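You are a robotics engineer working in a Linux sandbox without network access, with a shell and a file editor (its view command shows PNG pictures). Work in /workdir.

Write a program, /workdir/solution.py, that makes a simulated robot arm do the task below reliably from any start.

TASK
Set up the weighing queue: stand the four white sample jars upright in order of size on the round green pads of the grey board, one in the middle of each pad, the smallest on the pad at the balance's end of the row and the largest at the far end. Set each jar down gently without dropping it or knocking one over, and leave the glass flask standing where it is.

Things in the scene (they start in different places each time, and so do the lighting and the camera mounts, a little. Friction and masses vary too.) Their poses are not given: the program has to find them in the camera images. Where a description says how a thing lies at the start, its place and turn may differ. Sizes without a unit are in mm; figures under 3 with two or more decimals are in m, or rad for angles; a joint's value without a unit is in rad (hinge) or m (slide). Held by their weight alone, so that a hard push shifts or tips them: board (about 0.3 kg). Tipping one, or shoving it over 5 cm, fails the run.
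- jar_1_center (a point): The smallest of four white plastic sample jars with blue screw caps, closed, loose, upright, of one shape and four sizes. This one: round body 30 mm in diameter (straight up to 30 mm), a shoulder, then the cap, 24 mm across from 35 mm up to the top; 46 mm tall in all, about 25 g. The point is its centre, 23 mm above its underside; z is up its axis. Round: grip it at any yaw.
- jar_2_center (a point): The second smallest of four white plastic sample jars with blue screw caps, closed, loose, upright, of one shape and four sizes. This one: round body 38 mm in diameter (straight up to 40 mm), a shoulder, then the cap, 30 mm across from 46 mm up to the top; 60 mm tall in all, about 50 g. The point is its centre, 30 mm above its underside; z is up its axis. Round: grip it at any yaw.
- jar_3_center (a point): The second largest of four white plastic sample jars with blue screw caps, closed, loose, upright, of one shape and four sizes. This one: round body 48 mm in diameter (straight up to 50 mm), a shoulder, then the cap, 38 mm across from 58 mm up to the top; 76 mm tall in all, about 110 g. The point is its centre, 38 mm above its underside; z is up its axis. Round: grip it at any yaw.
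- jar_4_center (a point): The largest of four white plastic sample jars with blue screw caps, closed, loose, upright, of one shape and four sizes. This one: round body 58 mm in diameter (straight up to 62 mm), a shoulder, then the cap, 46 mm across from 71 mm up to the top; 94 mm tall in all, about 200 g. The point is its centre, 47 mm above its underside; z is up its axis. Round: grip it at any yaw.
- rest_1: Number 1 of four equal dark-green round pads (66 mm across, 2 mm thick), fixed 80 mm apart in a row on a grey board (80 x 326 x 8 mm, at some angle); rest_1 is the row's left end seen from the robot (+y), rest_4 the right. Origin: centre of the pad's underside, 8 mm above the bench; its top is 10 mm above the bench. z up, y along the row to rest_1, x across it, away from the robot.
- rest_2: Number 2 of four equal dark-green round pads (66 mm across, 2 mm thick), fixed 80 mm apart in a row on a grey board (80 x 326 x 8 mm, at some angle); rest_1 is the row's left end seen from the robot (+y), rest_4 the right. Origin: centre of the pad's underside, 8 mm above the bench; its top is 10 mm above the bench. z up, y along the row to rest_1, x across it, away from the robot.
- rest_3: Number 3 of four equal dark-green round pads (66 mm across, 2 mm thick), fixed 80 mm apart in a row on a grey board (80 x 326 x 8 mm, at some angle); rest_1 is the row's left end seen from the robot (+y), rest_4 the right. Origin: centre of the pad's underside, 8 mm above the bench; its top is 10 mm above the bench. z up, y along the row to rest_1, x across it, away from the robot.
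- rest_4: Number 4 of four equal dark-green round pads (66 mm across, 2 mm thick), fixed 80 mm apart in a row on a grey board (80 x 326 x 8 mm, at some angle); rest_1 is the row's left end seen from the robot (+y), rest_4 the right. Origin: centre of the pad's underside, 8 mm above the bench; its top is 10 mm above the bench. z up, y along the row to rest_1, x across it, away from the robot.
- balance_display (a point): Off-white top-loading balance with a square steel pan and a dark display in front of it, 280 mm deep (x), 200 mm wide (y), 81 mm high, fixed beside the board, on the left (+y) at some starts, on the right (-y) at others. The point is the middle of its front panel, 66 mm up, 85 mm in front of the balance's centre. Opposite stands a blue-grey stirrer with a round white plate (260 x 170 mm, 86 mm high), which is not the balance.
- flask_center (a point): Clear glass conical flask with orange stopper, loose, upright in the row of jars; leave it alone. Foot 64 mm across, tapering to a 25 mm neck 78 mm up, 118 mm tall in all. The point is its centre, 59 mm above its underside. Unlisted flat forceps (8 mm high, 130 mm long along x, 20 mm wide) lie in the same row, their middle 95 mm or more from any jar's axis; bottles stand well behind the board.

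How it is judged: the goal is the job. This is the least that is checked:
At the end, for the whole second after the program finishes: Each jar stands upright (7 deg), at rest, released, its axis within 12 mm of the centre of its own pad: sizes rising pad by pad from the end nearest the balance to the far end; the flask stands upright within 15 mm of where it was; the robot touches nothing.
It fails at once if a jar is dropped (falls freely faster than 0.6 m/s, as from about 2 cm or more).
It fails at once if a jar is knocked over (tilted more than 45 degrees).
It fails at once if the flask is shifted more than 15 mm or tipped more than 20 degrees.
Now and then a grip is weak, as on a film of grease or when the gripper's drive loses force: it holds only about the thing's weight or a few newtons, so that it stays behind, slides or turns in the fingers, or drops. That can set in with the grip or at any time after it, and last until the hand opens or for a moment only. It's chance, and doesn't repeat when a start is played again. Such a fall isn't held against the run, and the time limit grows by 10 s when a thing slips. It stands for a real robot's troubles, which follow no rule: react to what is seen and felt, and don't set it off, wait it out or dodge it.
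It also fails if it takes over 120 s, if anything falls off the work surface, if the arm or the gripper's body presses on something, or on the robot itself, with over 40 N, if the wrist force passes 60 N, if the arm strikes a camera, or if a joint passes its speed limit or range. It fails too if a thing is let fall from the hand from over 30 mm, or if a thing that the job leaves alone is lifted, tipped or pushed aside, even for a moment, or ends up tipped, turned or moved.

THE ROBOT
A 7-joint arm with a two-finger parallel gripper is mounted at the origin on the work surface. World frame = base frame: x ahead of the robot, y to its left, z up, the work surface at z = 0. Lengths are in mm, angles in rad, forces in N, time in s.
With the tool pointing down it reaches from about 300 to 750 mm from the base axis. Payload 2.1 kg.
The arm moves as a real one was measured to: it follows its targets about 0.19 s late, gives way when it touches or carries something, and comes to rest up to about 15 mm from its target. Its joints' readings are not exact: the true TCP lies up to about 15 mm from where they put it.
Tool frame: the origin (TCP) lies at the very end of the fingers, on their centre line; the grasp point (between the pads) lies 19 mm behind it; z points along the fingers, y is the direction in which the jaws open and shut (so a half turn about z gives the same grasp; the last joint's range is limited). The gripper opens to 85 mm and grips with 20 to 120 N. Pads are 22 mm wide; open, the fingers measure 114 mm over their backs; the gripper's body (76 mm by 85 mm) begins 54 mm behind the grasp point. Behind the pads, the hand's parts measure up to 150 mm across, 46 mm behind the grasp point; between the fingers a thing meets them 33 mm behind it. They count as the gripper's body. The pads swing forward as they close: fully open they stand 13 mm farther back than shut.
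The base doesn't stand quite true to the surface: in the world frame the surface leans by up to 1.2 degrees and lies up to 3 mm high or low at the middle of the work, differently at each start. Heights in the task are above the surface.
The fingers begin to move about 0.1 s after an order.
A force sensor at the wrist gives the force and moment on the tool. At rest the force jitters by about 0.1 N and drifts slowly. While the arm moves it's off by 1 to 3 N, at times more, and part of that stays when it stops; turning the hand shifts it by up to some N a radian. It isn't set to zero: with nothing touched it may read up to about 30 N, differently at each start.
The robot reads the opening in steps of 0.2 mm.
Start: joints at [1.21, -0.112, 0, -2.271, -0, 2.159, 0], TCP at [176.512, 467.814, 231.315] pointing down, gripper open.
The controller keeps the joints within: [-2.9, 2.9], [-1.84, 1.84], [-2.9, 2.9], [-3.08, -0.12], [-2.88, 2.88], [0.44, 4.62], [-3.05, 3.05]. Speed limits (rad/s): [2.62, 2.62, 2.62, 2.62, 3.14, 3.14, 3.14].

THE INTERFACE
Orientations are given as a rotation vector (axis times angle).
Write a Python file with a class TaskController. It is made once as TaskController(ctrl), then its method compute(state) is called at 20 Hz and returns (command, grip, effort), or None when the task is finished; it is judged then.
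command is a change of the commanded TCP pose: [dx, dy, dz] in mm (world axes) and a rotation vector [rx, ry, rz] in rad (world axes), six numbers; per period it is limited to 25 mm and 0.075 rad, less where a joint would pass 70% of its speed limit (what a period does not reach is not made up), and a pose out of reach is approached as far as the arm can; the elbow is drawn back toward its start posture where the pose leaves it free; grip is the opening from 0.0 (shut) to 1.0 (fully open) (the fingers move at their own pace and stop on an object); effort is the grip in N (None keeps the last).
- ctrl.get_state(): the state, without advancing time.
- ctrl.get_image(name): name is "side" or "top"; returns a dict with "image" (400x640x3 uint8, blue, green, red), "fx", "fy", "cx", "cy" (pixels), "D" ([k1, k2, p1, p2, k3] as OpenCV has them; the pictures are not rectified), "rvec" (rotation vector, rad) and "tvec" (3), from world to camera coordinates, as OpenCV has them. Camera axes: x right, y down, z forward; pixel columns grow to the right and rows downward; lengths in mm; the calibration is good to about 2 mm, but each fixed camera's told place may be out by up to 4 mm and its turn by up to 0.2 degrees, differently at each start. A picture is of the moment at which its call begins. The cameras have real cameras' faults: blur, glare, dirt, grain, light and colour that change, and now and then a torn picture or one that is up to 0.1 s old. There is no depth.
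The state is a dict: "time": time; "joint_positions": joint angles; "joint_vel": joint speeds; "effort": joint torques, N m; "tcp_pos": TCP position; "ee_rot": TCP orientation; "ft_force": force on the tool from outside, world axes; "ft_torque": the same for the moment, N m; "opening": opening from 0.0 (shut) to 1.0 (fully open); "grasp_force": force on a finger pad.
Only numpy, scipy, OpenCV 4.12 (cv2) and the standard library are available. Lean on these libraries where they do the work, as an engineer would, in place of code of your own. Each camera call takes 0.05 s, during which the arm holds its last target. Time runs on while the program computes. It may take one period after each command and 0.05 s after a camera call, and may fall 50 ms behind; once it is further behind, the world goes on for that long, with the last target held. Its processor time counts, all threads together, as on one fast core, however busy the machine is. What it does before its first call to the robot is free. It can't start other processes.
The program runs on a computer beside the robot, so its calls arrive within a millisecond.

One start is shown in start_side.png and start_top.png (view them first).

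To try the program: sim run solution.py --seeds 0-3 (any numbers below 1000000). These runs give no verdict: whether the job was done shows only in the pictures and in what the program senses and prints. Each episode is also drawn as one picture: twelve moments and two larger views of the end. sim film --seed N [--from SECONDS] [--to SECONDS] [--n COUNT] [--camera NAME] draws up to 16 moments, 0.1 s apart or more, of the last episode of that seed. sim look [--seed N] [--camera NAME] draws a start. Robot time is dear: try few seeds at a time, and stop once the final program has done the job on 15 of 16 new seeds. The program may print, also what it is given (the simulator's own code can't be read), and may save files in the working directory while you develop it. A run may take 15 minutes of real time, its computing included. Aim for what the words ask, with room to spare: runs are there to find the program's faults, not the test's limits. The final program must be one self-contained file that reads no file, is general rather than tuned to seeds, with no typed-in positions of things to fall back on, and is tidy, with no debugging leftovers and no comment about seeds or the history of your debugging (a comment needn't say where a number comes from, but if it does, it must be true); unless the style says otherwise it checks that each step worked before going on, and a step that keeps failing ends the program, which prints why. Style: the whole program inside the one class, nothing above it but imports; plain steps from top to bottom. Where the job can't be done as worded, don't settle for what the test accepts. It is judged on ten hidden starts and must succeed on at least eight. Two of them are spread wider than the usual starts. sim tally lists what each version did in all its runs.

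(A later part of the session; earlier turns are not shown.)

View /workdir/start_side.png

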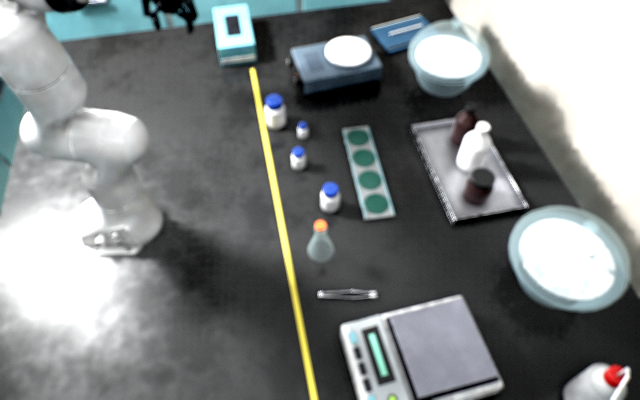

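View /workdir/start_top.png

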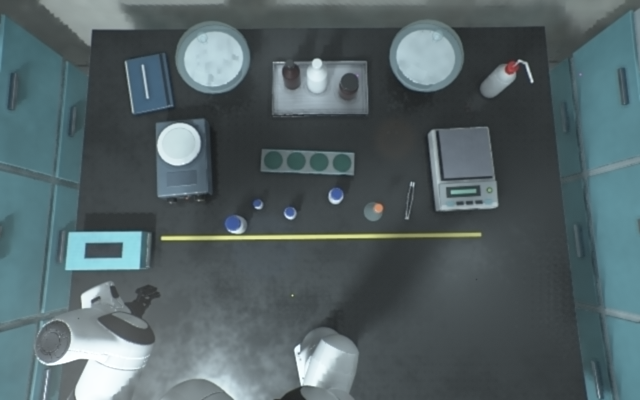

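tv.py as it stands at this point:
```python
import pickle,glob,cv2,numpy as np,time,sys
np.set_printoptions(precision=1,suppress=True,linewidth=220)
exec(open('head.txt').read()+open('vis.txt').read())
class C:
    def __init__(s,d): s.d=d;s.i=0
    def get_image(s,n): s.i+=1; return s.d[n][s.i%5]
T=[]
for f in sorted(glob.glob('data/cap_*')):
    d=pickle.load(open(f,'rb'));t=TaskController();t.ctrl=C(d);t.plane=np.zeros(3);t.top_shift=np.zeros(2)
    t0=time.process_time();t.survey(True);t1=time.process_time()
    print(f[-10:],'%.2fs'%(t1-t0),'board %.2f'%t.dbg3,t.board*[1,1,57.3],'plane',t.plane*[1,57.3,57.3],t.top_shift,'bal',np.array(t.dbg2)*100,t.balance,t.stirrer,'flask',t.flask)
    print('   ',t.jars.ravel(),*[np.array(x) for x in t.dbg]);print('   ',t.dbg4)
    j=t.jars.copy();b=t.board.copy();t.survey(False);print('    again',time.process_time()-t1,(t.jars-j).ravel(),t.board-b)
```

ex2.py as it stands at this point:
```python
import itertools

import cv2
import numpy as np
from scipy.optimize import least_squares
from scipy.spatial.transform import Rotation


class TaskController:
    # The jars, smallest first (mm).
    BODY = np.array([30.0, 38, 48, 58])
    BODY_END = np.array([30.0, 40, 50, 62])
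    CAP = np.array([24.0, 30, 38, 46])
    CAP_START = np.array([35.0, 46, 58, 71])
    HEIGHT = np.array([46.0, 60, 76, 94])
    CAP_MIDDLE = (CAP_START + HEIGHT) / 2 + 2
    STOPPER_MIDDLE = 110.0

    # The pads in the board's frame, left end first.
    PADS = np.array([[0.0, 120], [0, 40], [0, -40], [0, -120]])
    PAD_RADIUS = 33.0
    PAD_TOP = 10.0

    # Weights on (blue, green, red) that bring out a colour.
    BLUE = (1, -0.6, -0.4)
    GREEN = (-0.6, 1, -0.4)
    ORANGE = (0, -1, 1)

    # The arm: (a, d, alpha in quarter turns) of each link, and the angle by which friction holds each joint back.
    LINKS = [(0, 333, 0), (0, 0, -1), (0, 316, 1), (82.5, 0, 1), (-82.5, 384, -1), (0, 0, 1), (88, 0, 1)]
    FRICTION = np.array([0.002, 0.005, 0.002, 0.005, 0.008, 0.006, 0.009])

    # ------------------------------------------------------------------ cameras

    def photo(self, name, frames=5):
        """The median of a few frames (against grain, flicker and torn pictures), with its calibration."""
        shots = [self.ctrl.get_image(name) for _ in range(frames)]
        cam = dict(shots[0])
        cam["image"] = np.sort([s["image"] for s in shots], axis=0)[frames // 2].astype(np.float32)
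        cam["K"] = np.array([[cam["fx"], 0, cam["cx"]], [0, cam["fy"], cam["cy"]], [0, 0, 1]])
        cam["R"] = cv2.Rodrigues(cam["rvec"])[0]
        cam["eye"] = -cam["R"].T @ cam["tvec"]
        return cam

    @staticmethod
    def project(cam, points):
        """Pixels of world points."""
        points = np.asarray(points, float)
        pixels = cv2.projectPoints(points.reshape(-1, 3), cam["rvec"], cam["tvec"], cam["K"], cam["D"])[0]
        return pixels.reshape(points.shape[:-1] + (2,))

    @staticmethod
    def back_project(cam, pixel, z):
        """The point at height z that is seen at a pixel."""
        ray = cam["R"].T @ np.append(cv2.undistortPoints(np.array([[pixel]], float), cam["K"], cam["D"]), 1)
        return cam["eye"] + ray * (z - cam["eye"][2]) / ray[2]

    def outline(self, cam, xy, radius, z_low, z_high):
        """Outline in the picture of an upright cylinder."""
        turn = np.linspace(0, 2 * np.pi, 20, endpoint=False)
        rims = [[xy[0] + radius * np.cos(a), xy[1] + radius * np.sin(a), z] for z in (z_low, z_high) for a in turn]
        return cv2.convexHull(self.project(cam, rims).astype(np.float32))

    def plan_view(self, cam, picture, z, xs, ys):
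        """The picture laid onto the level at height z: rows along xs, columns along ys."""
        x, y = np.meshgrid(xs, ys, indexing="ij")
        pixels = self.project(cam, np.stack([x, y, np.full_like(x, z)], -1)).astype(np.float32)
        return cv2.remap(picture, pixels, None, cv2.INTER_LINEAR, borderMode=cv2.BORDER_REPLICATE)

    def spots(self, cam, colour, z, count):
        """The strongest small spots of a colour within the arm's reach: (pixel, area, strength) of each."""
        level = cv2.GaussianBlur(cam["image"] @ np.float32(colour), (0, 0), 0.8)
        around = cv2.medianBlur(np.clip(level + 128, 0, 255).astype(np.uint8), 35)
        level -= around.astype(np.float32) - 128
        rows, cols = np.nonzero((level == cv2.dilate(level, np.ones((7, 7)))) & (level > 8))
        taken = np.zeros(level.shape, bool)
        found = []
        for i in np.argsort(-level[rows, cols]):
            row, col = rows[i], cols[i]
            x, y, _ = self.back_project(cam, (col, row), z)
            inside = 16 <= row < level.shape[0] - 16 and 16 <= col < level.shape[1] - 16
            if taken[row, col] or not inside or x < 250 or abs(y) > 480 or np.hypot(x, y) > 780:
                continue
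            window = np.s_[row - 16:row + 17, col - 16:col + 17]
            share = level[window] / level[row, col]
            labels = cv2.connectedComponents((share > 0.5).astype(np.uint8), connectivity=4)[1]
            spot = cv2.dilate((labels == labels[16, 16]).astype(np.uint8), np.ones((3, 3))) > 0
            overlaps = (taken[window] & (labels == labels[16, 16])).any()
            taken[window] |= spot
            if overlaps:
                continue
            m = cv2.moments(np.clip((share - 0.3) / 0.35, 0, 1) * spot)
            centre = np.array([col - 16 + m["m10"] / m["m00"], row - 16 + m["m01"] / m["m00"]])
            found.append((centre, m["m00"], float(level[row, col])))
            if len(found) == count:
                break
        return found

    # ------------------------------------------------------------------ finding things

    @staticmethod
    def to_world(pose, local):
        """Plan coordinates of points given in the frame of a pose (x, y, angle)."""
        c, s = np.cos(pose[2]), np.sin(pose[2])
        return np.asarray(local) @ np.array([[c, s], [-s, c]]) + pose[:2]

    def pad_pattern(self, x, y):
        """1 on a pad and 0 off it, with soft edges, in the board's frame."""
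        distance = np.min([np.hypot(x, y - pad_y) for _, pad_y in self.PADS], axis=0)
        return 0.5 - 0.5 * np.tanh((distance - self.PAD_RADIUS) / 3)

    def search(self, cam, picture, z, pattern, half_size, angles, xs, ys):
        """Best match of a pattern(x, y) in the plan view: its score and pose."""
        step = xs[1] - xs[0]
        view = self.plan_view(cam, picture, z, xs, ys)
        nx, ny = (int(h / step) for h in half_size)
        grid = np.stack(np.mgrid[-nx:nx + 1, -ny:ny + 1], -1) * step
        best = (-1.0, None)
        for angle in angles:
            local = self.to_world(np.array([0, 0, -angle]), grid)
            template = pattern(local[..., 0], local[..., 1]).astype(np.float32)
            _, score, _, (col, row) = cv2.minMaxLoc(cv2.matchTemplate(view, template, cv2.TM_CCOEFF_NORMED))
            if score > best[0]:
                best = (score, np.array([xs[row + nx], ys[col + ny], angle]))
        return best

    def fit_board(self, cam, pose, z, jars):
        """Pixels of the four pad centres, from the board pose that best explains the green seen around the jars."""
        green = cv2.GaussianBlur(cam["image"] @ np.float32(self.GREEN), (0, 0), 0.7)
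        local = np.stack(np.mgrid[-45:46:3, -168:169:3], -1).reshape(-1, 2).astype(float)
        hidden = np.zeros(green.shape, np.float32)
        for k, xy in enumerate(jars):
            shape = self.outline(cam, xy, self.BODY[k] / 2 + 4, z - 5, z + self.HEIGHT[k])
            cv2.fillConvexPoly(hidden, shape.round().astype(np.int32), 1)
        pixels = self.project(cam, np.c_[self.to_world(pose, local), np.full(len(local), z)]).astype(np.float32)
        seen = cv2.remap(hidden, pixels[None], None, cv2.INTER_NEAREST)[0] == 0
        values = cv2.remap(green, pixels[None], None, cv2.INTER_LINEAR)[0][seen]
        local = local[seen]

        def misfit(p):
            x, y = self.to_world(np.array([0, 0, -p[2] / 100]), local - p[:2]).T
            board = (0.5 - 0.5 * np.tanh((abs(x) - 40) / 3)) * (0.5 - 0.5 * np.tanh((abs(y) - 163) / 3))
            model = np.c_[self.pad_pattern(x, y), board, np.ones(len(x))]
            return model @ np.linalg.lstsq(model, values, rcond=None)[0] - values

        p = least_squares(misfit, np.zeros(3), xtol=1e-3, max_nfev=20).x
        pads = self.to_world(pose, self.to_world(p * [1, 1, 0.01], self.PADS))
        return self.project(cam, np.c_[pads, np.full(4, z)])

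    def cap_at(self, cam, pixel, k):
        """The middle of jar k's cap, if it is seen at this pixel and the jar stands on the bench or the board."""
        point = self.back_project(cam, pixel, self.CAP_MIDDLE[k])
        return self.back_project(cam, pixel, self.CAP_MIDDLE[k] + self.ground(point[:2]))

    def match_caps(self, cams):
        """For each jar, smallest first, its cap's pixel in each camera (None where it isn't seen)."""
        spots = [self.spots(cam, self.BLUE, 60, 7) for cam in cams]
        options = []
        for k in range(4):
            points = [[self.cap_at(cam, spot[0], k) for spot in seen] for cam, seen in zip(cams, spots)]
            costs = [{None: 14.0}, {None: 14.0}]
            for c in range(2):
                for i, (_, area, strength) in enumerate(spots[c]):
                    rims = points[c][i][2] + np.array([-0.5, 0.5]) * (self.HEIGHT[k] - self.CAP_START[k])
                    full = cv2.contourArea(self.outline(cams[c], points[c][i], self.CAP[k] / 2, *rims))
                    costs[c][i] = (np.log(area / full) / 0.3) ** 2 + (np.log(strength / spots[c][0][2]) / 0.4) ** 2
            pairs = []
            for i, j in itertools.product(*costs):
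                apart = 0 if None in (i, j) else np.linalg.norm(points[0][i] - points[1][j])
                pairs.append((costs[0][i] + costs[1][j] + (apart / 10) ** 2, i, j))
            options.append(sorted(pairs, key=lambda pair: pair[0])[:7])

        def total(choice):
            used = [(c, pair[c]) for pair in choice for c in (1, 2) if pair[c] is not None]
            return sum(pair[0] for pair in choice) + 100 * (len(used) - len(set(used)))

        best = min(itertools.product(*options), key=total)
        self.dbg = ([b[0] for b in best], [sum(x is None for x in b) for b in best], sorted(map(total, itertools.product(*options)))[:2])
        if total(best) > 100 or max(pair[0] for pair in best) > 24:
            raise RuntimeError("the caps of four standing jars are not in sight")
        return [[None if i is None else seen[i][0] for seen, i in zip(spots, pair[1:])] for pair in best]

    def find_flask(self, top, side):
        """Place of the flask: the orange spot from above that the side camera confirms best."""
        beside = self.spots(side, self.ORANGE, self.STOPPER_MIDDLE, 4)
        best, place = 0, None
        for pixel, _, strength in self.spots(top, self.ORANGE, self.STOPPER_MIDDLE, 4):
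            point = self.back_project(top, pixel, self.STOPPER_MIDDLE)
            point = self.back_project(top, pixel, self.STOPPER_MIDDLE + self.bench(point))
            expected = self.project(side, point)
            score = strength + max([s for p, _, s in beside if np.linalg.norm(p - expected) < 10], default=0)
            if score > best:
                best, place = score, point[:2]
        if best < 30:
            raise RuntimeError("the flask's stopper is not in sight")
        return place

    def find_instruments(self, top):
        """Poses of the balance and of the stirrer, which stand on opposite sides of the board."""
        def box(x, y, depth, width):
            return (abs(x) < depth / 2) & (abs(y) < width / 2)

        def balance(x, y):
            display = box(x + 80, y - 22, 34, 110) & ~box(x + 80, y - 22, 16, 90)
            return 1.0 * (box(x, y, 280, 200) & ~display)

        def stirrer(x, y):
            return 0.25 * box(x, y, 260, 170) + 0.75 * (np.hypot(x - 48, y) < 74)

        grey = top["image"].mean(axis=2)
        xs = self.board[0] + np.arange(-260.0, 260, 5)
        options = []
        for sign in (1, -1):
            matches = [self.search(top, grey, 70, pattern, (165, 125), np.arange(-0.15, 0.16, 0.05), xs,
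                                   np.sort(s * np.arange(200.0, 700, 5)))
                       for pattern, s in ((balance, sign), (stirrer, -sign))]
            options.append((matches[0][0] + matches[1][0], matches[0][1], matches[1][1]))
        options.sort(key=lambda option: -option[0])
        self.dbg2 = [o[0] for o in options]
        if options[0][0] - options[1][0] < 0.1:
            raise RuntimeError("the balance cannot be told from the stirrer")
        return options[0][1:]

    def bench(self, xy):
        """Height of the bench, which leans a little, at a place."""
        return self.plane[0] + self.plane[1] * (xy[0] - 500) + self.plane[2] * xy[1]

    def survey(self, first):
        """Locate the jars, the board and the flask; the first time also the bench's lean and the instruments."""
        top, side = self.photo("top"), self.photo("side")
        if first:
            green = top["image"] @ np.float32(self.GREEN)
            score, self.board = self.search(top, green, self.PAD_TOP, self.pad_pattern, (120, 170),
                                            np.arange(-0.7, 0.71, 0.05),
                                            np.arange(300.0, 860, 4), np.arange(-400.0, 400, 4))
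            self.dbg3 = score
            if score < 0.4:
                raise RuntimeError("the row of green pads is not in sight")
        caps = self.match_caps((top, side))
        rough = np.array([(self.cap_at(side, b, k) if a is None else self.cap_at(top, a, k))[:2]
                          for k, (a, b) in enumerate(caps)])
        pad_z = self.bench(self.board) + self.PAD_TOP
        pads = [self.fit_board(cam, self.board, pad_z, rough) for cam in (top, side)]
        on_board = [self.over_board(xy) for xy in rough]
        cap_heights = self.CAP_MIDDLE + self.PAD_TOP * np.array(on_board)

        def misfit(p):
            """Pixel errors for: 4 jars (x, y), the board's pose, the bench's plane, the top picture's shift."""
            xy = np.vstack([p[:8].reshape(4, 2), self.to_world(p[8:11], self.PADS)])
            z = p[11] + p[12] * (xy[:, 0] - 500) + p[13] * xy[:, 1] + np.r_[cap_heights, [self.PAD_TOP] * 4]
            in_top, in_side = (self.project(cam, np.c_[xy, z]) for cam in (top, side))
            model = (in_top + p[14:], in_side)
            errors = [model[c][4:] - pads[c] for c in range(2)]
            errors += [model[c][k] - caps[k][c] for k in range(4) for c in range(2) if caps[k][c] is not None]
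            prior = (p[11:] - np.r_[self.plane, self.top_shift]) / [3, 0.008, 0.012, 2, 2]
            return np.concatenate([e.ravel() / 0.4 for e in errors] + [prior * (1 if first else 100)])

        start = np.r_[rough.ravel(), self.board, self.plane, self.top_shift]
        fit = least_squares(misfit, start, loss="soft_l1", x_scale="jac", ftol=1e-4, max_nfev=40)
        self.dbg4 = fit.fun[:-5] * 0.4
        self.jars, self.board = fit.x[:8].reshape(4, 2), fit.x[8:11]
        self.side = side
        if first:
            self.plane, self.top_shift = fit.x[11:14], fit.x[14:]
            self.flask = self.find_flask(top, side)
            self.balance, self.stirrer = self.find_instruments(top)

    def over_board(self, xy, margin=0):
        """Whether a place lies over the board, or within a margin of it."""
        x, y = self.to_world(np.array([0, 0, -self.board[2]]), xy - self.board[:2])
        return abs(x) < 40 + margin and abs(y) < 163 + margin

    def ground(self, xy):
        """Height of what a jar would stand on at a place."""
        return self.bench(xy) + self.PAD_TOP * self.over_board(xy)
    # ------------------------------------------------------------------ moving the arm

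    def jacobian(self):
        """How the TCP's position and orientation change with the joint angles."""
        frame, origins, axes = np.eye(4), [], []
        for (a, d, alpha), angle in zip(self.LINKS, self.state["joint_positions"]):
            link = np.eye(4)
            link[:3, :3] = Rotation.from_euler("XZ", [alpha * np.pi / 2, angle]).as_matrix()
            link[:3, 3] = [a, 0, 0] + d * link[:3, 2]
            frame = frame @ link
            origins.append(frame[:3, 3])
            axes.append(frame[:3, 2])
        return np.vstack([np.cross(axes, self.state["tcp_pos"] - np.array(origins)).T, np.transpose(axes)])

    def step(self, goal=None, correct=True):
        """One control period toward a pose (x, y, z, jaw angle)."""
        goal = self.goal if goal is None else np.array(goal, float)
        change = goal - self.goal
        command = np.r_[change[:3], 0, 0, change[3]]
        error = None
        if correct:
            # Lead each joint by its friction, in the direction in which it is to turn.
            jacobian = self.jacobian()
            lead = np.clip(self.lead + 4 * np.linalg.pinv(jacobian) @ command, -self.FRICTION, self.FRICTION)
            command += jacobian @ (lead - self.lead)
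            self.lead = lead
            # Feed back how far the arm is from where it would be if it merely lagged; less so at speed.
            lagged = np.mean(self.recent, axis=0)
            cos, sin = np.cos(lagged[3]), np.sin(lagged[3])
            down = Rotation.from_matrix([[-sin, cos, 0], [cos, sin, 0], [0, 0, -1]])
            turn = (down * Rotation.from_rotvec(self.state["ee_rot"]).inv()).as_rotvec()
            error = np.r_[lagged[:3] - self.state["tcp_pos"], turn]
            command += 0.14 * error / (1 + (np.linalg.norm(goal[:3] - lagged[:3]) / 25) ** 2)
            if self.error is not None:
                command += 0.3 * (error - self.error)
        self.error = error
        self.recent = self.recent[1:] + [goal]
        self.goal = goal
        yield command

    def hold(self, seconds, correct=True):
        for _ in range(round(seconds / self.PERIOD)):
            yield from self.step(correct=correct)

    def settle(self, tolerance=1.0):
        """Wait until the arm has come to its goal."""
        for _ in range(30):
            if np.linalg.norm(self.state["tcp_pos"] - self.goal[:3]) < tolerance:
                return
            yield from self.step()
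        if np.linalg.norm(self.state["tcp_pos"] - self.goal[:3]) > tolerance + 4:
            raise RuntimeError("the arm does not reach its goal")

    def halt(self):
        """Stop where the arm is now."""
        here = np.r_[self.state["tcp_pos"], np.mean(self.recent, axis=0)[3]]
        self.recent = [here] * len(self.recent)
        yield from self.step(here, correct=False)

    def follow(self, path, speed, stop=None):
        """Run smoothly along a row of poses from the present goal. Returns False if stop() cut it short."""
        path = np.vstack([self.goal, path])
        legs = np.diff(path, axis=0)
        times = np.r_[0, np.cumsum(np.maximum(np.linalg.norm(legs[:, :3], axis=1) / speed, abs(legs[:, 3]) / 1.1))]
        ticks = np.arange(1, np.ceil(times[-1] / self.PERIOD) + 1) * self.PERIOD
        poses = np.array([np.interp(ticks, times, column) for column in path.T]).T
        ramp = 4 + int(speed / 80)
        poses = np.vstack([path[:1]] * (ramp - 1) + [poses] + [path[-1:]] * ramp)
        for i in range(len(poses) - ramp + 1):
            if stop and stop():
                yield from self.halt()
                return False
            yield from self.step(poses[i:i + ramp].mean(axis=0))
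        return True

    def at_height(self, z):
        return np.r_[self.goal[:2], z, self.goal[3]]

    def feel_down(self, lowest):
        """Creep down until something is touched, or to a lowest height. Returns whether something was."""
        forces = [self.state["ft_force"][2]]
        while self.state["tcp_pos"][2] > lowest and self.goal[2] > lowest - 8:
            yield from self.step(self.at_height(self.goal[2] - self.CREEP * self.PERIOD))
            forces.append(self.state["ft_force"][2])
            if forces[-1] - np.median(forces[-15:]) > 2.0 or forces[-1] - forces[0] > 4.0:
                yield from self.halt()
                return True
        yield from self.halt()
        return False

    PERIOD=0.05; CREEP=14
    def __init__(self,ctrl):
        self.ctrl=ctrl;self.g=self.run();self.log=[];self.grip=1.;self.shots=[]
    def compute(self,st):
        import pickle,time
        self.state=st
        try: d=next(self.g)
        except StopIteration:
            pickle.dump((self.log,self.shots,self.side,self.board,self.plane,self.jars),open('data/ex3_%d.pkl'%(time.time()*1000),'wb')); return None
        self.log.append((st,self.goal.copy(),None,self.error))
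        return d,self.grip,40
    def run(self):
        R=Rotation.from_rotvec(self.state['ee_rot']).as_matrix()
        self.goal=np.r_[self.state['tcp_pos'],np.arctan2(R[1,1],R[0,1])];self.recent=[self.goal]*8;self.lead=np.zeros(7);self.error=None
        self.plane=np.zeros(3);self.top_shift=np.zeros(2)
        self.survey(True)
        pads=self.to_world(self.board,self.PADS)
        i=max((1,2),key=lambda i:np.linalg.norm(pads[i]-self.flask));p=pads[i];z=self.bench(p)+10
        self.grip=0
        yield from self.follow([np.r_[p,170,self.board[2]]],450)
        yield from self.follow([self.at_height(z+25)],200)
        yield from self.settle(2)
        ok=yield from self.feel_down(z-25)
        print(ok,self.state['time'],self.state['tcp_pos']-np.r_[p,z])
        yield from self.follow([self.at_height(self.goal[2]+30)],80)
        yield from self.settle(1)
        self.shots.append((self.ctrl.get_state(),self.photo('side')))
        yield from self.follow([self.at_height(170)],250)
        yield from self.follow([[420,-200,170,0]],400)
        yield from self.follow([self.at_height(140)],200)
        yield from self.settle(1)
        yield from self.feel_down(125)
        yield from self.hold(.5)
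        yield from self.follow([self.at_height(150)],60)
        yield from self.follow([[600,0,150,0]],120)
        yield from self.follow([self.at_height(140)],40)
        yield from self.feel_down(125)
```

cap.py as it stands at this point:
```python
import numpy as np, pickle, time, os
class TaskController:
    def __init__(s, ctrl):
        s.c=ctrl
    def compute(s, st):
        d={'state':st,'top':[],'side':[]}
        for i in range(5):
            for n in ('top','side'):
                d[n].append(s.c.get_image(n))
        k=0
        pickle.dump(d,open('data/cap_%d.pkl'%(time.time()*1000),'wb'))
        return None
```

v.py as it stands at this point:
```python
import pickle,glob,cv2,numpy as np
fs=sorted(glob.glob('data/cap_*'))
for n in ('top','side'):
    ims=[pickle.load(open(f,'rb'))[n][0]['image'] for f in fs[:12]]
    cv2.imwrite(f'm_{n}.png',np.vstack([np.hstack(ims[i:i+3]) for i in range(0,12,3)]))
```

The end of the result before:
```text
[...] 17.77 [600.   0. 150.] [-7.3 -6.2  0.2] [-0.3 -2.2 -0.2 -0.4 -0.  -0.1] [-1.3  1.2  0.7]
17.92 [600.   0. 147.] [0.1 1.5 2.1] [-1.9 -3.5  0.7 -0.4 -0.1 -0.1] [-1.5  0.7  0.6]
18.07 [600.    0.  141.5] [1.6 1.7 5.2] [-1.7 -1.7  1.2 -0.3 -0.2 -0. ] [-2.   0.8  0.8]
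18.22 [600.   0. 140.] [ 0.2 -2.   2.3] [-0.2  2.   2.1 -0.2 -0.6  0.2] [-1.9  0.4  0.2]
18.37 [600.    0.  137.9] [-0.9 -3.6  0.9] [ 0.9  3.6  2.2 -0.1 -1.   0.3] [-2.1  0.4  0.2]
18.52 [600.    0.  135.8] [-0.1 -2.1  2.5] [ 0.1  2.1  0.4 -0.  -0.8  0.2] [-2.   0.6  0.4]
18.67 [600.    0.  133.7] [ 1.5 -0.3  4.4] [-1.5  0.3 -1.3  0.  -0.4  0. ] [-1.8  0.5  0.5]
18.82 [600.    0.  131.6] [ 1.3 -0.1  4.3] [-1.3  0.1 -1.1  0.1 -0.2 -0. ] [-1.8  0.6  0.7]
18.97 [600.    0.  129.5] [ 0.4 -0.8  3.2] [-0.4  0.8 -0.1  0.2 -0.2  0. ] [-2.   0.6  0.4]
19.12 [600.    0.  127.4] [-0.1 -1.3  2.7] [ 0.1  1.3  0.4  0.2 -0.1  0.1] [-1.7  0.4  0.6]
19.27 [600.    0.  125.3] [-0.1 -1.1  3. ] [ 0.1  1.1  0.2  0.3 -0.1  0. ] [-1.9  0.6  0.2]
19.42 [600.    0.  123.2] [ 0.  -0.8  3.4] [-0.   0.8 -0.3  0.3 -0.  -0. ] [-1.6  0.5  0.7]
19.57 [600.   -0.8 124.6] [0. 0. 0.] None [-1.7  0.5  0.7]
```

```bash
cd /workdir; cat > hf.py <<'E'
import pickle,glob,cv2,numpy as np
from scipy.spatial.transform import Rotation
from scipy.optimize import minimize
np.set_printoptions(precision=1,suppress=True,linewidth=200)
exec(open('head.txt').read()+open('vis.txt').read())
t=TaskController();S=[]
for f in sorted(glob.glob('data/ex[23]_*')):
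    log,shots,bg,board,plane,_=pickle.load(open(f,'rb'))
    for st,c in shots: S.append((st,c,bg))
def prep(st,c,bg):
    u=np.round(t.project(c,st['tcp_pos'])).astype(int);o=u-[40,42]
    w=np.s_[o[1]:o[1]+58,o[0]:o[0]+80]
    a,b=[cv2.GaussianBlur(x['image'].mean(2),(0,0),.7)[w] for x in (c,bg)]
    r=a/(b+1);g=np.percentile(r,75)
    return o,cv2.resize(np.clip(1-r/(.7*g),0,1).astype('f4'),None,fx=4,fy=4)
P=[prep(*s) for s in S]
def sil(st,c,o,p):
    R=Rotation.from_rotvec(st['ee_rot']).as_matrix();M=np.zeros((58*4,80*4),'u1')
    parts=[[(11,p[0],0),(11,p[1],35)],[(p[2],p[3],p[4]),(p[2],p[5],p[6]),(p[2],p[7],p[8])],[(p[9],p[10],p[11]),(p[9],p[10],170)],[(p[12],p[13],p[14]),(p[12],p[13],170)]]
    for part in parts:
        pts=np.array([(sx*x,sy*y,-h) for x,y,h in part for sx in(1,-1) for sy in (1,-1)])@R.T+st['tcp_pos']
        px=(t.project(c,pts)-o+.5)*4-.5
        cv2.fillConvexPoly(M,cv2.convexHull((px*16).astype('i4')),255,cv2.LINE_AA,4)
    return cv2.GaussianBlur(M.astype('f4')/255,(0,0),4)
def fit(i,p):
    st,c,bg=S[i];o,D=P[i];M=sil(st,c,o,p)
    r=cv2.matchTemplate(D,M[48:-36,36:-36],cv2.TM_CCOEFF_NORMED);_,s,_,l=cv2.minMaxLoc(r)
    return s,(np.array(l)-[36,48])/4,M
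p0=np.array([7,12,14,31,33,63,85,55,97,20,40,80,36,20,85.])
cost=lambda p:-np.mean([fit(i,p)[0] for i in range(len(S))])+1e-5*np.sum((p-p0)**2)
print(cost(p0));r=minimize(cost,p0,method='Powell',options=dict(maxiter=3,xtol=.2,ftol=1e-4));print(r.x,r.fun)
T=[]
for i in range(len(S)):
    s,d,M=fit(i,r.x);d0=fit(i,p0)[1];print(i,'%.3f'%s,d,d0,S[i][0]['tcp_pos'])
    M=cv2.warpAffine(M,np.c_[np.eye(2),d*4],M.shape[::-1]);I=np.dstack([255-P[i][1]*255]*3).astype('u1')
    cv2.drawContours(I,cv2.findContours((M>.5).astype('u1'),0,1)[0],-1,(0,0,255));T.append(I)
cv2.imwrite('m.png',np.vstack([np.hstack(T[i:i+4]) for i in (0,4,8)]))
E
time python3 hf.py
```

View /workdir/m.png

```text
-0.8511989254217881
[ 0.2  9.5 12.  19.8 47.1 54.  81.9 55.8 85.9 10.2 36.7 80.4 33.1 18.3 86.2] -0.9526833651428016
0 0.967 [-3.5  2.5] [-3.8 -0.5] [622.  -68.9  17.2]
1 0.972 [-4.   1.8] [-4. -1.] [622.7 -68.9  31.9]
2 0.970 [-2.5  3. ] [-3.   0.8] [613.6  -0.7  15.2]
3 0.968 [-2.2  2.2] [-2. -1.] [614.3  -0.7  29.7]
4 0.977 [-1.8  0.2] [-1.8 -1. ] [615.7 -63.1  14.2]
5 0.983 [-2.  -0.5] [-2.  -2.2] [616.4 -63.2  28.8]
6 0.939 [-2.2  2.8] [-2.  -0.2] [641.3  19.2  12.9]
7 0.935 [-2.2  2.5] [-2.2 -0.5] [642.2  19.2  27.7]
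8 0.962 [-3.5  2.8] [-4.2  1. ] [632.1 -35.5  16.9]
9 0.965 [-4.   1.5] [-4.2 -0.2] [632.8 -35.6  31.5]
10 0.935 [-2.2  1.2] [-2.2 -2. ] [645.1  84.4  16. ]
11 0.933 [-2.5  1. ] [-2.8 -2.8] [645.8  84.4  30.6]
12 0.973 [-1.5  0. ] [-1.  -1.5] [629.5 -59.1  45.8]

real	1m11.132s
user	1m10.460s
sys	0m0.502s
```

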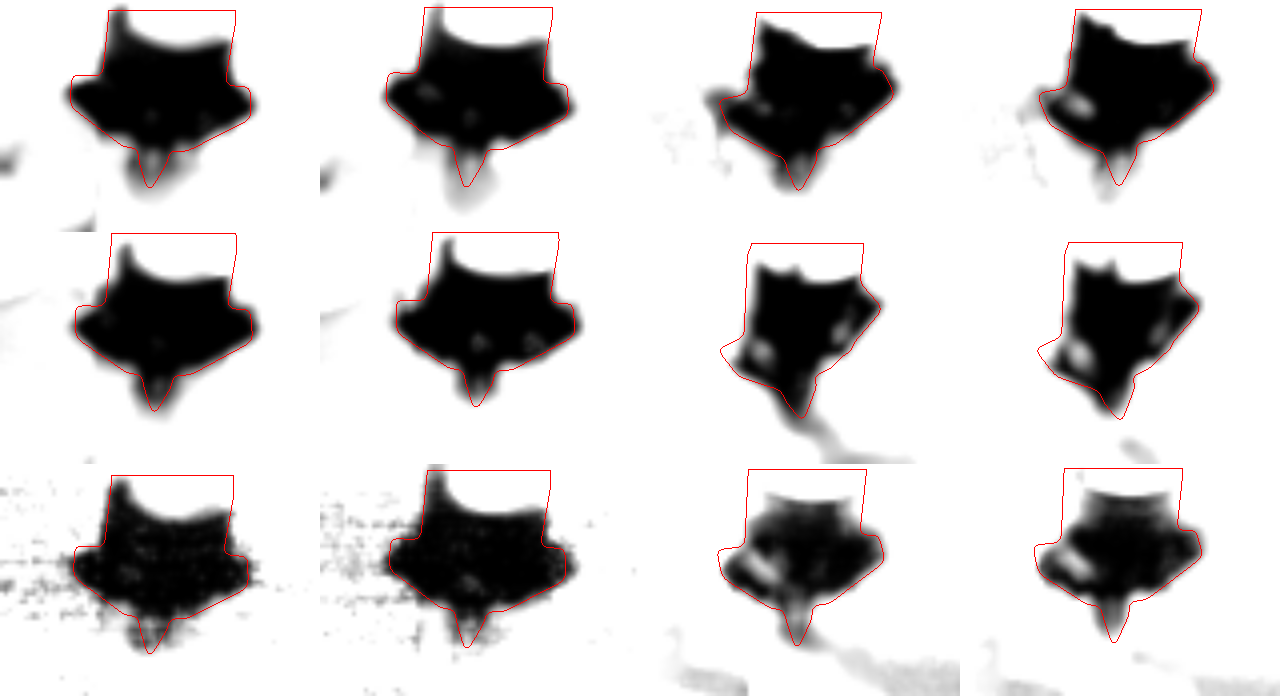

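```bash
cd /workdir; python3 - <<'E'
import re
vis=open('vis.txt').read();mot=open('mot.txt').read();head=open('head.txt').read()
vis=re.sub(r'^ *self\.dbg.*\n','',vis,flags=re.M)
vis=vis.replace('''                    costs[c][i] = (np.log(area / full) / 0.3) ** 2 + (np.log(strength / spots[c][0][2]) / 0.4) ** 2
''','''                    size = np.log(area / full)
                    spread = 0.2 if size > 0 else (0.25, 0.45)[c]  # glare eats into a cap, most of all from the side
                    costs[c][i] = (size / spread) ** 2 + (np.log(strength / spots[c][0][2]) / 0.5) ** 2
                    costs[c][i] += 6 * sum(felt != k for xy, felt in self.felt
                                           if np.linalg.norm(points[c][i][:2] - xy) < 15)
''')
vis=vis.replace('''    def over_board''','''    def find_hand(self, z):
        """Where the tip of the shut hand really is, given its height: its dark shape is sought in the side view."""
        cam = self.photo("side")
        tcp = self.state["tcp_pos"]
        pixel = self.project(cam, tcp)
        corner = pixel.round().astype(int) - [42, 36]
        window = np.s_[corner[1]:corner[1] + 54, corner[0]:corner[0] + 84]
        now, before = (cv2.GaussianBlur(c["image"].mean(axis=2), (0, 0), 0.7)[window] for c in (cam, self.side))
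        ratio = now / (before + 1)
        dark = np.clip(1 - ratio / (0.7 * np.percentile(ratio, 75)), 0, 1)
        dark = cv2.resize(dark.astype(np.float32), None, fx=4, fy=4)
        shape = np.zeros(dark.shape, np.uint8)
        for part in self.SHUT_HAND:
            corners = [(i * x, j * y, -back) for x, y, back in part for i in (1, -1) for j in (1, -1)]
            pixels = self.project(cam, Rotation.from_rotvec(self.state["ee_rot"]).apply(corners) + tcp)
            hull = cv2.convexHull((((pixels - corner) * 4 + 1.5) * 16).astype(np.int32))
            cv2.fillConvexPoly(shape, hull, 255, cv2.LINE_AA, 4)
        margin = 44
        template = cv2.GaussianBlur(shape.astype(np.float32), (0, 0), 4)[margin:-margin, margin:-margin]
        _, score, _, place = cv2.minMaxLoc(cv2.matchTemplate(dark, template, cv2.TM_CCOEFF_NORMED))
        if score < 0.6:
            raise RuntimeError("the hand is not to be made out in the side view")
        return self.back_project(cam, pixel + (np.array(place) - margin) / 4, z)

    def over_board''')
a=mot.index('    def feel_down')
mot=mot[:a]+'''    def lower(self, slow_from, lowest):
        """Go straight down, easing into a creep at a height. Returns whether something was touched before lowest."""
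        forces = [self.state["ft_force"][2]]
        speed = 0.0
        while self.state["tcp_pos"][2] > lowest and self.goal[2] > lowest - 15:
            speed = min(speed + 30, np.clip((self.goal[2] - slow_from) / 0.3, self.CREEP, 200))
            yield from self.step(self.at_height(self.goal[2] - speed * self.PERIOD))
            forces.append(self.state["ft_force"][2])
            creeping = self.recent[0][2] - self.goal[2] < 12
            if forces[-1] - np.median(forces[-12:]) > (2.0 if creeping else 4.5) or forces[-1] - forces[0] > 7:
                yield from self.halt()
                return True
        yield from self.halt()
        return False

    def travel(self, xy, angle, z=None):
        """Rise clear of everything on the bench and cross to above a place."""
        if self.goal[2] < self.TRAVEL - 1:
            yield from self.follow([self.at_height(self.TRAVEL)], 300)
        yield from self.follow([np.r_[xy, z or self.TRAVEL, angle]], 550)

    def width(self):
        return self.state["opening"] * self.STROKE

    def set_fingers(self, width):
        """Send the fingers to a width and wait until they are there or have stopped on something."""
        self.grip = width / self.STROKE
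        widths = []
        for _ in range(40):
            yield from self.step(correct=False)
            widths.append(self.width())
            if abs(widths[-1] - width) < 1 or (len(widths) > 6 and np.ptp(widths[-4:]) < 0.5):
                return

'''
mot=mot.replace('ramp = 4 + int(speed / 80)','ramp = 6 + int(speed / 80)')
head+='''    # The hand. The shut hand's parts are hulls of rectangles: (half across, half along the jaws, behind the TCP).
    STROKE = 85.0
    EFFORT = 40.0
    SHUT_HAND = [[(11, 3, 0), (11, 10, 35)], [(12, 20, 47), (12, 54, 82), (12, 56, 86)],
                 [(10, 37, 80), (10, 37, 170)], [(33, 18, 86), (33, 18, 170)]]
    JAW_ANGLES = np.arange(-2.55, 0.56, 0.1)  # half a turn that the last joint can reach all over the bench

    # How the job is done (mm, s).
    PERIOD = 0.05
    TRAVEL = 175.0  # height of the empty hand between places
    CREEP = 14.0  # speed at which things are touched
    CARRY_SPEED = 120.0
    LIFTS = (28.0, 50, 75, 105, 140)  # a jar is carried at the lowest of these at which there is room
    OVERLAP = np.array([13.0, 13, 13, 11])  # how far the pads reach down the straight part of a jar's body
    PLAY = 27.0  # how much wider than a jar the fingers open
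    ROOM = 20.0  # the clearance aimed for around the hand
    CENTRED = 4.0  # a jar farther than this from its pad's centre is set again
    TOLERABLE = 8.0  # ... unless tries or time have run out and it is within this
    TIME_FOR_LAST_MOVE = 100.0

'''
main='''    def __init__(self, ctrl):
        self.ctrl = ctrl
        self.steps = self.job()
        self.grip = 1.0
        self.plane = np.zeros(3)  # the bench's height at the middle of the work, and its slopes
        self.top_shift = np.zeros(2)  # pixels by which the top camera disagrees with the side camera
        self.felt = []  # (place, jar) wherever a jar's size has been told by touch
        self.lead = np.zeros(7)
        self.error = None

    def compute(self, state):
        self.state = state
        try:
            return next(self.steps), self.grip, self.EFFORT
        except StopIteration:
            return None

    # ------------------------------------------------------------------ the job

    def job(self):
        jaws = Rotation.from_rotvec(self.state["ee_rot"]).apply([0, 1, 0])
        self.home = self.goal = np.r_[self.state["tcp_pos"], np.arctan2(jaws[1], jaws[0])]
        self.recent = [self.goal] * 8
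        try:
            # 1. Find everything, with the arm still out of the cameras' way.
            yield from self.retry(self.look, True)

            # 2. Measure how far the hand is from where the joints say it is.
            yield from self.retry(self.calibrate)

            # 3. Move one jar at a time, and look at the result, until each is in the middle of its pad.
            tries = np.zeros(4, int)
            while True:
                misses = np.linalg.norm(self.jars - self.targets(), axis=1)
                late = self.state["time"] > self.TIME_FOR_LAST_MOVE
                waiting = [k for k in range(4) if misses[k] > self.TOLERABLE]
                waiting = waiting or [k for k in range(4) if misses[k] > self.CENTRED and tries[k] < 3 and not late]
                if not waiting:
                    break
                k, pick_angle, place_angle = self.choose(waiting)
                if tries[k] == 5:
                    raise RuntimeError(f"jar {k + 1} is still not on its pad after five tries")
                tries[k] += 1
                try:
                    yield from self.pick(k, pick_angle)
                    yield from self.place(k, place_angle)
                    placed = True
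                except RuntimeError as trouble:
                    print(f"Jar {k + 1}: {trouble}.")
                    yield from self.let_go(k)
                    placed = False
                yield from self.retry(self.look, False)
                if placed:
                    self.learn_from(k, place_angle)
            print("Done. Distances from the pads' centres, smallest jar first (mm):", misses.round(1))
        except RuntimeError as trouble:
            print(f"Stopping: {trouble}.")

    def retry(self, action, *arguments):
        """Give an action three tries."""
        for tries_left in (2, 1, 0):
            try:
                return (yield from action(*arguments))
            except RuntimeError as trouble:
                if not tries_left:
                    raise
                print(f"Trying again: {trouble}.")
                yield from self.hold(0.5)

    def look(self, first):
        """Take the arm out of the cameras' way and survey the bench."""
        if np.linalg.norm(self.goal - self.home) > 1:
            yield from self.travel(self.home[:2], self.home[3], self.home[2])
            yield from self.hold(0.15)
        self.survey(first)

    def calibrate(self):
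        """Touch a middle pad with the shut fingers: the touch gives their true height, the side camera the rest."""
        pads = self.to_world(self.board, self.PADS[1:3])
        pad = max(pads, key=lambda xy: self.clearance(xy, self.PAD_TOP, self.board[2], 0, self.obstacles(self.jars)))
        z = self.ground(pad)
        self.grip = 0.0
        yield from self.travel(pad, self.board[2])
        if not (yield from self.lower(z + 14, z - 20)) or self.state["tcp_pos"][2] > z + 25:
            raise RuntimeError("the pad was not felt where it was seen")
        yield from self.hold(0.1, correct=False)
        self.offset = self.state["tcp_pos"] - self.find_hand(z)
        if np.linalg.norm(self.offset) > 28:
            raise RuntimeError("the hand is seen too far from where it should be")

    def pick(self, k, angle):
        """Feel the top of jar k, which confirms its size and gives its exact height, then grip its body."""
        xy = self.jars[k]
        expected = self.ground(xy) + self.offset[2] + self.HEIGHT[k]
        self.grip = 0.0
        yield from self.travel(self.to_arm(xy), angle)
        if not (yield from self.lower(expected + 6, expected - 26)):
            raise RuntimeError("its cap was not felt")
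        top = self.state["tcp_pos"][2]
        felt = np.argmin(abs(self.HEIGHT - self.HEIGHT[k] - (top - expected)))
        if felt != k and abs(top - expected) > 10:
            self.felt.append((xy, felt))
            raise RuntimeError(f"the jar there feels like jar {felt + 1}")

        yield from self.follow([np.r_[self.to_arm(xy), top + 5, angle]], 60)
        yield from self.set_fingers(self.BODY[k] + self.PLAY)
        z = top - self.HEIGHT[k] + self.grip_height(k)
        if (yield from self.lower(z + 2, z + 1)) and self.state["tcp_pos"][2] > z + 4:
            raise RuntimeError("the fingers met something on the way down")
        yield from self.follow([np.r_[self.to_arm(xy), z, angle]], 60)
        yield from self.settle(2.0)
        yield from self.set_fingers(0)
        if abs(self.width() - self.BODY[k]) > 3.5:
            raise RuntimeError(f"the fingers closed to {self.width():.0f} mm, not on its body")
        self.hang = self.state["tcp_pos"][2] - (top - self.HEIGHT[k])  # from the TCP down to the jar's underside

    def place(self, k, angle):
        """Carry the gripped jar k to its pad, set it down by touch and release it."""
        gripped = self.width()

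        def slipping():
            return abs(self.width() - gripped) > 1.2

        target = self.targets()[k]
        route, lift = self.plan_route(k, target, angle)
        rest = self.ground(target) + self.offset[2] + self.hang
        start = self.state["tcp_pos"][2] - self.PAD_TOP * self.over_board(self.jars[k])
        heights = np.linspace(start, rest - self.PAD_TOP, len(route)) + lift
        path = np.c_[[self.to_arm(xy) for xy in route[:, :2]], heights, route[:, 2]]
        for leg, speed in ((path[:1], 70), (path, self.CARRY_SPEED)):
            if not (yield from self.follow(leg, speed, slipping)):
                raise RuntimeError("it slipped in the fingers")
        touched = yield from self.lower(rest + 8, rest - 6)
        if slipping():
            raise RuntimeError("it slipped while being set down")
        if touched and self.state["tcp_pos"][2] > rest + self.OVERLAP[k] + 5:
            raise RuntimeError("it met something above its pad")
        yield from self.set_fingers(self.BODY[k] + self.PLAY)

    def let_go(self, k):
        """After trouble: if the jar is still between the fingers, set it down by touch and release it."""
        yield from self.hold(0.3, correct=False)
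        if self.grip == 0 and self.width() > self.CAP[0] / 2:
            floor = self.bench(self.goal[:2]) + self.offset[2] + self.grip_height(k)
            yield from self.lower(floor + 45, floor - 6)
            yield from self.set_fingers(self.BODY[k] + self.PLAY)

    def learn_from(self, k, angle):
        """A gripped jar is centred between the jaws, so its miss along them is the hand's own error."""
        jaws = np.array([np.cos(angle), np.sin(angle)])
        miss = (self.jars[k] - self.targets()[k]) @ jaws
        if abs(miss) < 10:
            self.offset[:2] -= 0.7 * miss * jaws

    # ------------------------------------------------------------------ planning

    def targets(self):
        """The middle of each jar's pad: the smallest jar's is the one nearest the balance."""
        pads = self.to_world(self.board, self.PADS)
        return pads[np.argsort(np.linalg.norm(pads - self.balance[:2], axis=1))]

    def to_arm(self, xy):
        """What the arm must read for the hand to be over a place. Its error turns with it about the base."""
        turn = np.arctan2(xy[1], xy[0]) - np.arctan2(self.board[1], self.board[0])
        return self.to_world(np.r_[xy, turn], self.offset[:2])

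    def grip_height(self, k):
        """Height of the TCP above the underside of jar k when gripping it. Open pads stand farther back."""
        return self.BODY_END[k] - self.OVERLAP[k] - 13 * (self.BODY[k] / self.STROKE) ** 3

    def obstacles(self, jars, without=None):
        """Everything tall on the bench as upright cylinders: rows of (x, y, radius, height)."""
        rows = [np.r_[self.flask, size] for size in ((32, 25), (27, 50), (20, 78), (15, 118))]
        for k, xy in enumerate(jars):
            if k != without:
                base = self.PAD_TOP * self.over_board(xy)
                rows += [np.r_[xy, self.BODY[k] / 2, base + self.CAP_START[k]],
                         np.r_[xy, self.CAP[k] / 2, base + self.HEIGHT[k]]]
        for pose, depth, width in ((self.balance, 280, 200), (self.stirrer, 290, 170)):
            inner_side = -np.sign(pose[1]) * width / 2
            edge = [(x, inner_side) for x in np.linspace(-depth / 2, depth / 2, 15)]
            edge += [(-depth / 2, y) for y in np.linspace(-width / 2, width / 2, 10)]
            rows += [np.r_[xy, 3, 86] for xy in self.to_world(pose, edge)]
        return np.array(rows)

    def clearance(self, xy, z, angle, width, obstacles):
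        """Least gap between the obstacles and the hand, for TCP places, a height above the bench and jaw angles."""
        dx, dy = np.moveaxis(obstacles[:, :2] - np.asarray(xy)[..., None, :], -1, 0)
        cos, sin = np.cos(angle)[..., None], np.sin(angle)[..., None]
        along, across = abs(dx * cos + dy * sin), abs(dy * cos - dx * sin)
        gaps = []
        for half_across, half_along, back in ((12, width / 2 + 15, 0), (20, width / 2 + 33, 35),
                                              (20, 64 + width / 8, 55), (38, 43, 73)):
            aside = np.hypot(np.maximum(across - half_across, 0), np.maximum(along - half_along, 0))
            gaps.append(np.maximum(aside - obstacles[:, 2], z + back - obstacles[:, 3]))
        return np.min(gaps, axis=(0, -1))

    def best_angle(self, k, xy, obstacles, preferred):
        """The jaw angle, near a preferred one, with room for the open hand around jar k at a place; and that room."""
        z = self.PAD_TOP * self.over_board(xy) + self.grip_height(k)
        room = np.minimum(self.clearance(xy, z, self.JAW_ANGLES, self.BODY[k] + self.PLAY, obstacles), self.ROOM + 5)
        best = np.argmax(room - 4 * abs(self.JAW_ANGLES - preferred))
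        return self.JAW_ANGLES[best], room[best]

    def choose(self, waiting):
        """The next jar and its two jaw angles, from the order that leaves the hand most room throughout."""
        targets = self.targets()
        moves = {}
        for count in range(len(waiting)):
            for done in itertools.combinations(waiting, count):
                jars = [targets[k] if k in done else self.jars[k] for k in range(4)]
                for k in set(waiting) - set(done):
                    obstacles = self.obstacles(jars, k)
                    place_angle, place_room = self.best_angle(k, targets[k], obstacles, self.board[2])
                    pick_angle, pick_room = self.best_angle(k, jars[k], obstacles, place_angle)
                    jar_room = self.jar_clearance(k, targets[k], self.PAD_TOP, obstacles)
                    moves[frozenset(done), k] = (min(pick_room, place_room, jar_room, self.ROOM),
                                                 pick_angle, place_angle)

        def rooms(order):
            return sorted(moves[frozenset(order[:i]), k][0] for i, k in enumerate(order))

        k = max(itertools.permutations(waiting[::-1]), key=rooms)[0]
        room, pick_angle, place_angle = moves[frozenset(), k]
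        if room < 2:
            raise RuntimeError(f"there is no room to move jar {k + 1}")
        return k, pick_angle, place_angle

    def jar_clearance(self, k, xy, z, obstacles):
        """Least gap between the obstacles and jar k, for places and a height of its underside above the bench."""
        aside = np.linalg.norm(obstacles[:, :2] - np.asarray(xy)[..., None, :], axis=-1) - obstacles[:, 2]
        return np.maximum(aside - self.BODY[k] / 2, z - obstacles[:, 3]).min(axis=-1)

    def plan_route(self, k, target, angle):
        """The shortest arc with room for the hand and jar k, at the lowest lift: rows of (x, y, angle), and lift."""
        start, obstacles = self.jars[k], self.obstacles(self.jars, k)
        u = np.linspace(0, 1, 25)[:, None]
        bends = (start + target) / 2 + np.stack(np.mgrid[-240:241:40, -240:241:40], -1).reshape(-1, 1, 2)
        arcs = (1 - u) ** 2 * start + 2 * u * (1 - u) * bends + u ** 2 * target
        legs = np.diff(arcs, axis=1)
        effort = np.sum(legs ** 2, axis=(1, 2))
        effort[np.linalg.norm(arcs, axis=2).max(axis=1) > max(720, np.linalg.norm(target) + 5)] = np.inf
        angles = np.linspace(self.goal[3], angle, len(u))
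        for lift in self.LIFTS:
            room = np.minimum(self.clearance(arcs, lift + self.grip_height(k), angles, self.BODY[k], obstacles),
                              self.jar_clearance(k, arcs, lift, obstacles))
            enough = np.minimum(self.ROOM + 5, np.minimum(room[0, 0] + 60 * u, room[0, -1] + 60 * (1 - u)) - 2)
            free = (room >= enough.T).all(axis=1) & np.isfinite(effort)
            if free.any():
                return np.c_[arcs[np.argmin(np.where(free, effort, np.inf))], angles], lift
        raise RuntimeError("there is no free way to its pad")

'''
open('solution.py','w').write(head+main+mot+vis)
E
cat > mkdev.py <<'E'
import sys
s=open('solution.py').read().replace('class TaskController:','class Base:')
s+='''

import pickle,time
np.set_printoptions(precision=1,suppress=True,linewidth=200)
class TaskController(Base):
    def __init__(s,ctrl):
        super().__init__(ctrl); s.log=[]; s.ph=[]; s.tag=''; s.id=int(time.time()*1000)%10**9; print('id',s.id)
    def dump(s): pickle.dump((s.log,s.ph),open('data/run_%d.pkl'%s.id,'wb'))
    def compute(s,st):
        r=super().compute(st)
        s.log.append((st,s.goal.copy(),s.grip,s.tag))
        if r is None: s.dump()
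        return r
    def photo(s,n,*a):
        c=super().photo(n,*a); d=dict(c); d['image']=c['image'].astype('u1'); s.ph.append((n,s.state,d)); return c
    def survey(s,first):
        s.tag='look'; super().survey(first)
        if first: print('jars',s.jars.ravel(),'flask',s.flask,'board',s.board*[1,1,57.3],'plane',s.plane*[1,57,57],'bal y',s.balance[1])
        else:
            e=s.jars-s.targets(); print('   t=%.1f'%s.state['time'],'miss',*[x if abs(x).max()<25 else '-' for x in e],'board',s.board*[1,1,57.3])
    def calibrate(s):
        yield from super().calibrate(); print('offset',s.offset,'t=%.1f'%s.state['time'])
    def pick(s,k,a):
        s.tag='pick%d'%k; s.k=k; yield from super().pick(k,a)
        s.dz=s.state['tcp_pos'][2]-s.hang-s.ground(s.jars[k])-s.offset[2]; s.pe=s.state['tcp_pos'][:2]-s.to_arm(s.jars[k]); s.pa=a; s.w=s.width()
    def plan_route(s,*a):
        r=super().plan_route(*a); s.lift=r[1]; return r
    def place(s,k,a):
        s.tag='place%d'%k; yield from super().place(k,a); t=s.targets()[k]
        print(' jar',k+1,'ang %.1f %.1f w %.1f dz %.1f lift %d'%(s.pa,a,s.w,s.dz,s.lift),'pickerr',s.pe,'placeerr',s.state['tcp_pos']-np.r_[s.to_arm(t),s.ground(t)+s.offset[2]+s.hang])
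    def let_go(s,k):
        s.tag='letgo'; print('  letgo t=%.1f w=%.1f'%(s.state['time'],s.width())); s.dump(); yield from super().let_go(k)
'''
if len(sys.argv)>1: s+=open(sys.argv[1]).read()
open('dev.py','w').write(s)
E
cat > tv.py <<'E'
import pickle,glob,cv2,numpy as np,time,sys
np.set_printoptions(precision=1,suppress=True,linewidth=220)
from solution import *
class C:
    def __init__(s,d): s.d=d;s.i=0
    def get_image(s,n): s.i+=1; return s.d[n][s.i%5]
for f in sorted(glob.glob('data/cap_*')):
    d=pickle.load(open(f,'rb'));t=TaskController(C(d));t.survey(True);o=[]
    print(t.jars.ravel(),t.plane*[1,57,57])
    w=[0,1,2,3];t0=time.process_time()
    while w:
        k,a,b=t.choose(w);t.goal=np.r_[0,0,0,a];r,l=t.plan_route(k,t.targets()[k],b)
        ob=t.obstacles(t.jars,k)
        o.append('j%d %.1f/%.1f room %d/%d lift %d len %d'%(k+1,a,b,t.best_angle(k,t.jars[k],ob,b)[1],t.best_angle(k,t.targets()[k],ob,b)[1],l,np.linalg.norm(np.diff(r[:,:2],axis=0),axis=1).sum()));t.jars[k]=t.targets()[k];w.remove(k)
    print('    ',' | '.join(o),'%.2f'%(time.process_time()-t0))
for f in sorted(glob.glob('data/ex[23]_*')):
    log,shots,bg,*_=pickle.load(open(f,'rb'));st,c=shots[0];t.state=st;t.side=bg;t.photo=lambda n:c
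    print(t.project(c,t.find_hand(10))-t.project(c,st['tcp_pos']))
E
python3 tv.py
```

```text
[ 480.4  110.5  408.  -362.6  505.3  172.5  498.8   -3.5] [ 0.8 -0.8 -0.9]
     j3 0.2/0.3 room 25/25 lift 28 len 216 | j4 0.3/0.3 room 25/25 lift 28 len 194 | j2 0.4/0.3 room 23/22 lift 28 len 548 | j1 -0.5/0.3 room 25/25 lift 28 len 139 0.57
[ 510.1 -125.   444.8 -177.8  460.1  225.8  486.9  -14.9] [ 0.5 -0.5  0.5]
     j3 0.3/0.3 room 25/25 lift 28 len 347 | j4 -0.2/-0.2 room 25/25 lift 75 len 365 | j2 -0.2/-0.2 room 25/22 lift 28 len 252 | j1 -0.2/-0.2 room 25/25 lift 28 len 93 0.76
[ 392.4 -241.2  540.7   96.9  360.7 -322.8  420.2  229.9] [-0.3 -0.2  0.9]
     j3 -0.1/-0.1 room 25/25 lift 50 len 447 | j4 -0.1/-0.1 room 25/25 lift 105 len 379 | j2 -0.1/-0.1 room 25/22 lift 28 len 108 | j1 -0.1/-0.1 room 25/25 lift 75 len 558 1.21
[ 436.7 -220.7  495.2   15.6  392.8  358.8  479.4 -133.6] [ 0.4 -0.  -0.3]
     j3 0.1/0.1 room 25/25 lift 28 len 423 | j4 0.1/0.1 room 25/25 lift 75 len 399 | j2 -0.0/0.1 room 25/22 lift 28 len 201 | j1 0.1/0.1 room 25/25 lift 28 len 197 0.87
[ 478.7  -46.2  575.2  293.7  482.9  176.7  506.7 -118.9] [ 1.2 -0.3  0.1]
     j3 -0.2/-0.2 room 25/25 lift 28 len 261 | j4 -0.2/-0.2 room 25/25 lift 28 len 108 | j2 -0.3/-0.2 room 12/22 lift 28 len 278 | j1 -0.2/-0.2 room 25/25 lift 28 len 289 0.66
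[ 477.2 -149.9  472.5 -259.   588.  -245.4  519.8  345.5] [ 0.4 -0.1  0.5]
     j3 -0.2/-0.2 room 24/25 lift 28 len 264 | j4 -0.2/-0.2 room 25/25 lift 28 len 288 | j2 -0.2/-0.2 room 25/22 lift 28 len 252 | j1 -0.2/-0.2 room 25/25 lift 28 len 121 0.52
[ 537.4 -257.3  423.3  -83.8  393.2  275.6  453.7    0.1] [ 1.7 -1.   0. ]
     j3 -0.7/-0.0 room 25/25 lift 28 len 360 | j4 -0.0/-0.0 room 25/25 lift 28 len 231 | j2 -0.0/-0.0 room 25/22 lift 28 len 211 | j1 -0.0/-0.0 room 25/25 lift 28 len 148 0.69
[463.   90.2 395.4 271.6 474.1 -31.4 525.8 143. ] [ 0.5 -0.3  0.4]
     j3 -0.1/-0.1 room 25/25 lift 28 len 162 | j4 -0.1/-0.1 room 25/25 lift 75 len 251 | j2 -0.1/-0.1 room 25/22 lift 28 len 300 | j1 -0.1/-0.1 room 25/25 lift 28 len 219 0.82
[ 531.2  251.9  377.8 -268.4  490.1  -23.2  542.1 -101.8] [ 0.6 -0.2 -0.2]
     j3 0.3/0.2 room 25/25 lift 28 len 147 | j4 0.2/0.2 room 25/25 lift 28 len 111 | j2 0.2/0.2 room 25/22 lift 75 len 446 | j1 0.2/0.2 room 25/25 lift 28 len 102 0.74
[ 550.8   19.4  427.7  -55.5  447.7 -186.8  387.1 -329.4] [ 1.6 -1.5 -0.1]
     j3 0.2/0.2 room 25/25 lift 28 len 234 | j4 0.3/0.2 room 25/25 lift 28 len 331 | j2 0.5/0.5 room 25/22 lift 50 len 305 | j1 -1.3/0.2 room 25/25 lift 28 len 139 0.56
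[ 556.   156.2  385.7  385.5  523.2  -98.7  492.3 -234.4] [ 2.4 -1.2  0.4]
     j3 -0.2/-0.2 room 25/25 lift 28 len 167 | j4 -0.2/-0.2 room 25/25 lift 28 len 438 | j2 -1.1/-0.2 room 25/22 lift 75 len 533 | j1 -0.2/-0.2 room 25/25 lift 28 len 358 0.66
[440.5 177.2 515.7  42.1 513.2 279.7 390.6 302.2] [ 0.3 -0.   0.1]
     j3 0.4/-0.2 room 25/25 lift 28 len 344 | j4 -0.2/-0.2 room 25/25 lift 28 len 521 | j2 -0.2/-0.2 room 25/22 lift 28 len 123 | j1 -0.2/-0.2 room 25/25 lift 28 len 220 0.53
[-3.8  2.2]
[-3.  3.]
[-1.5 -0. ]
[-2.2  2.8]
[-3.5  2.5]
[-2.3  0.8]
[-1.8  0. ]
```

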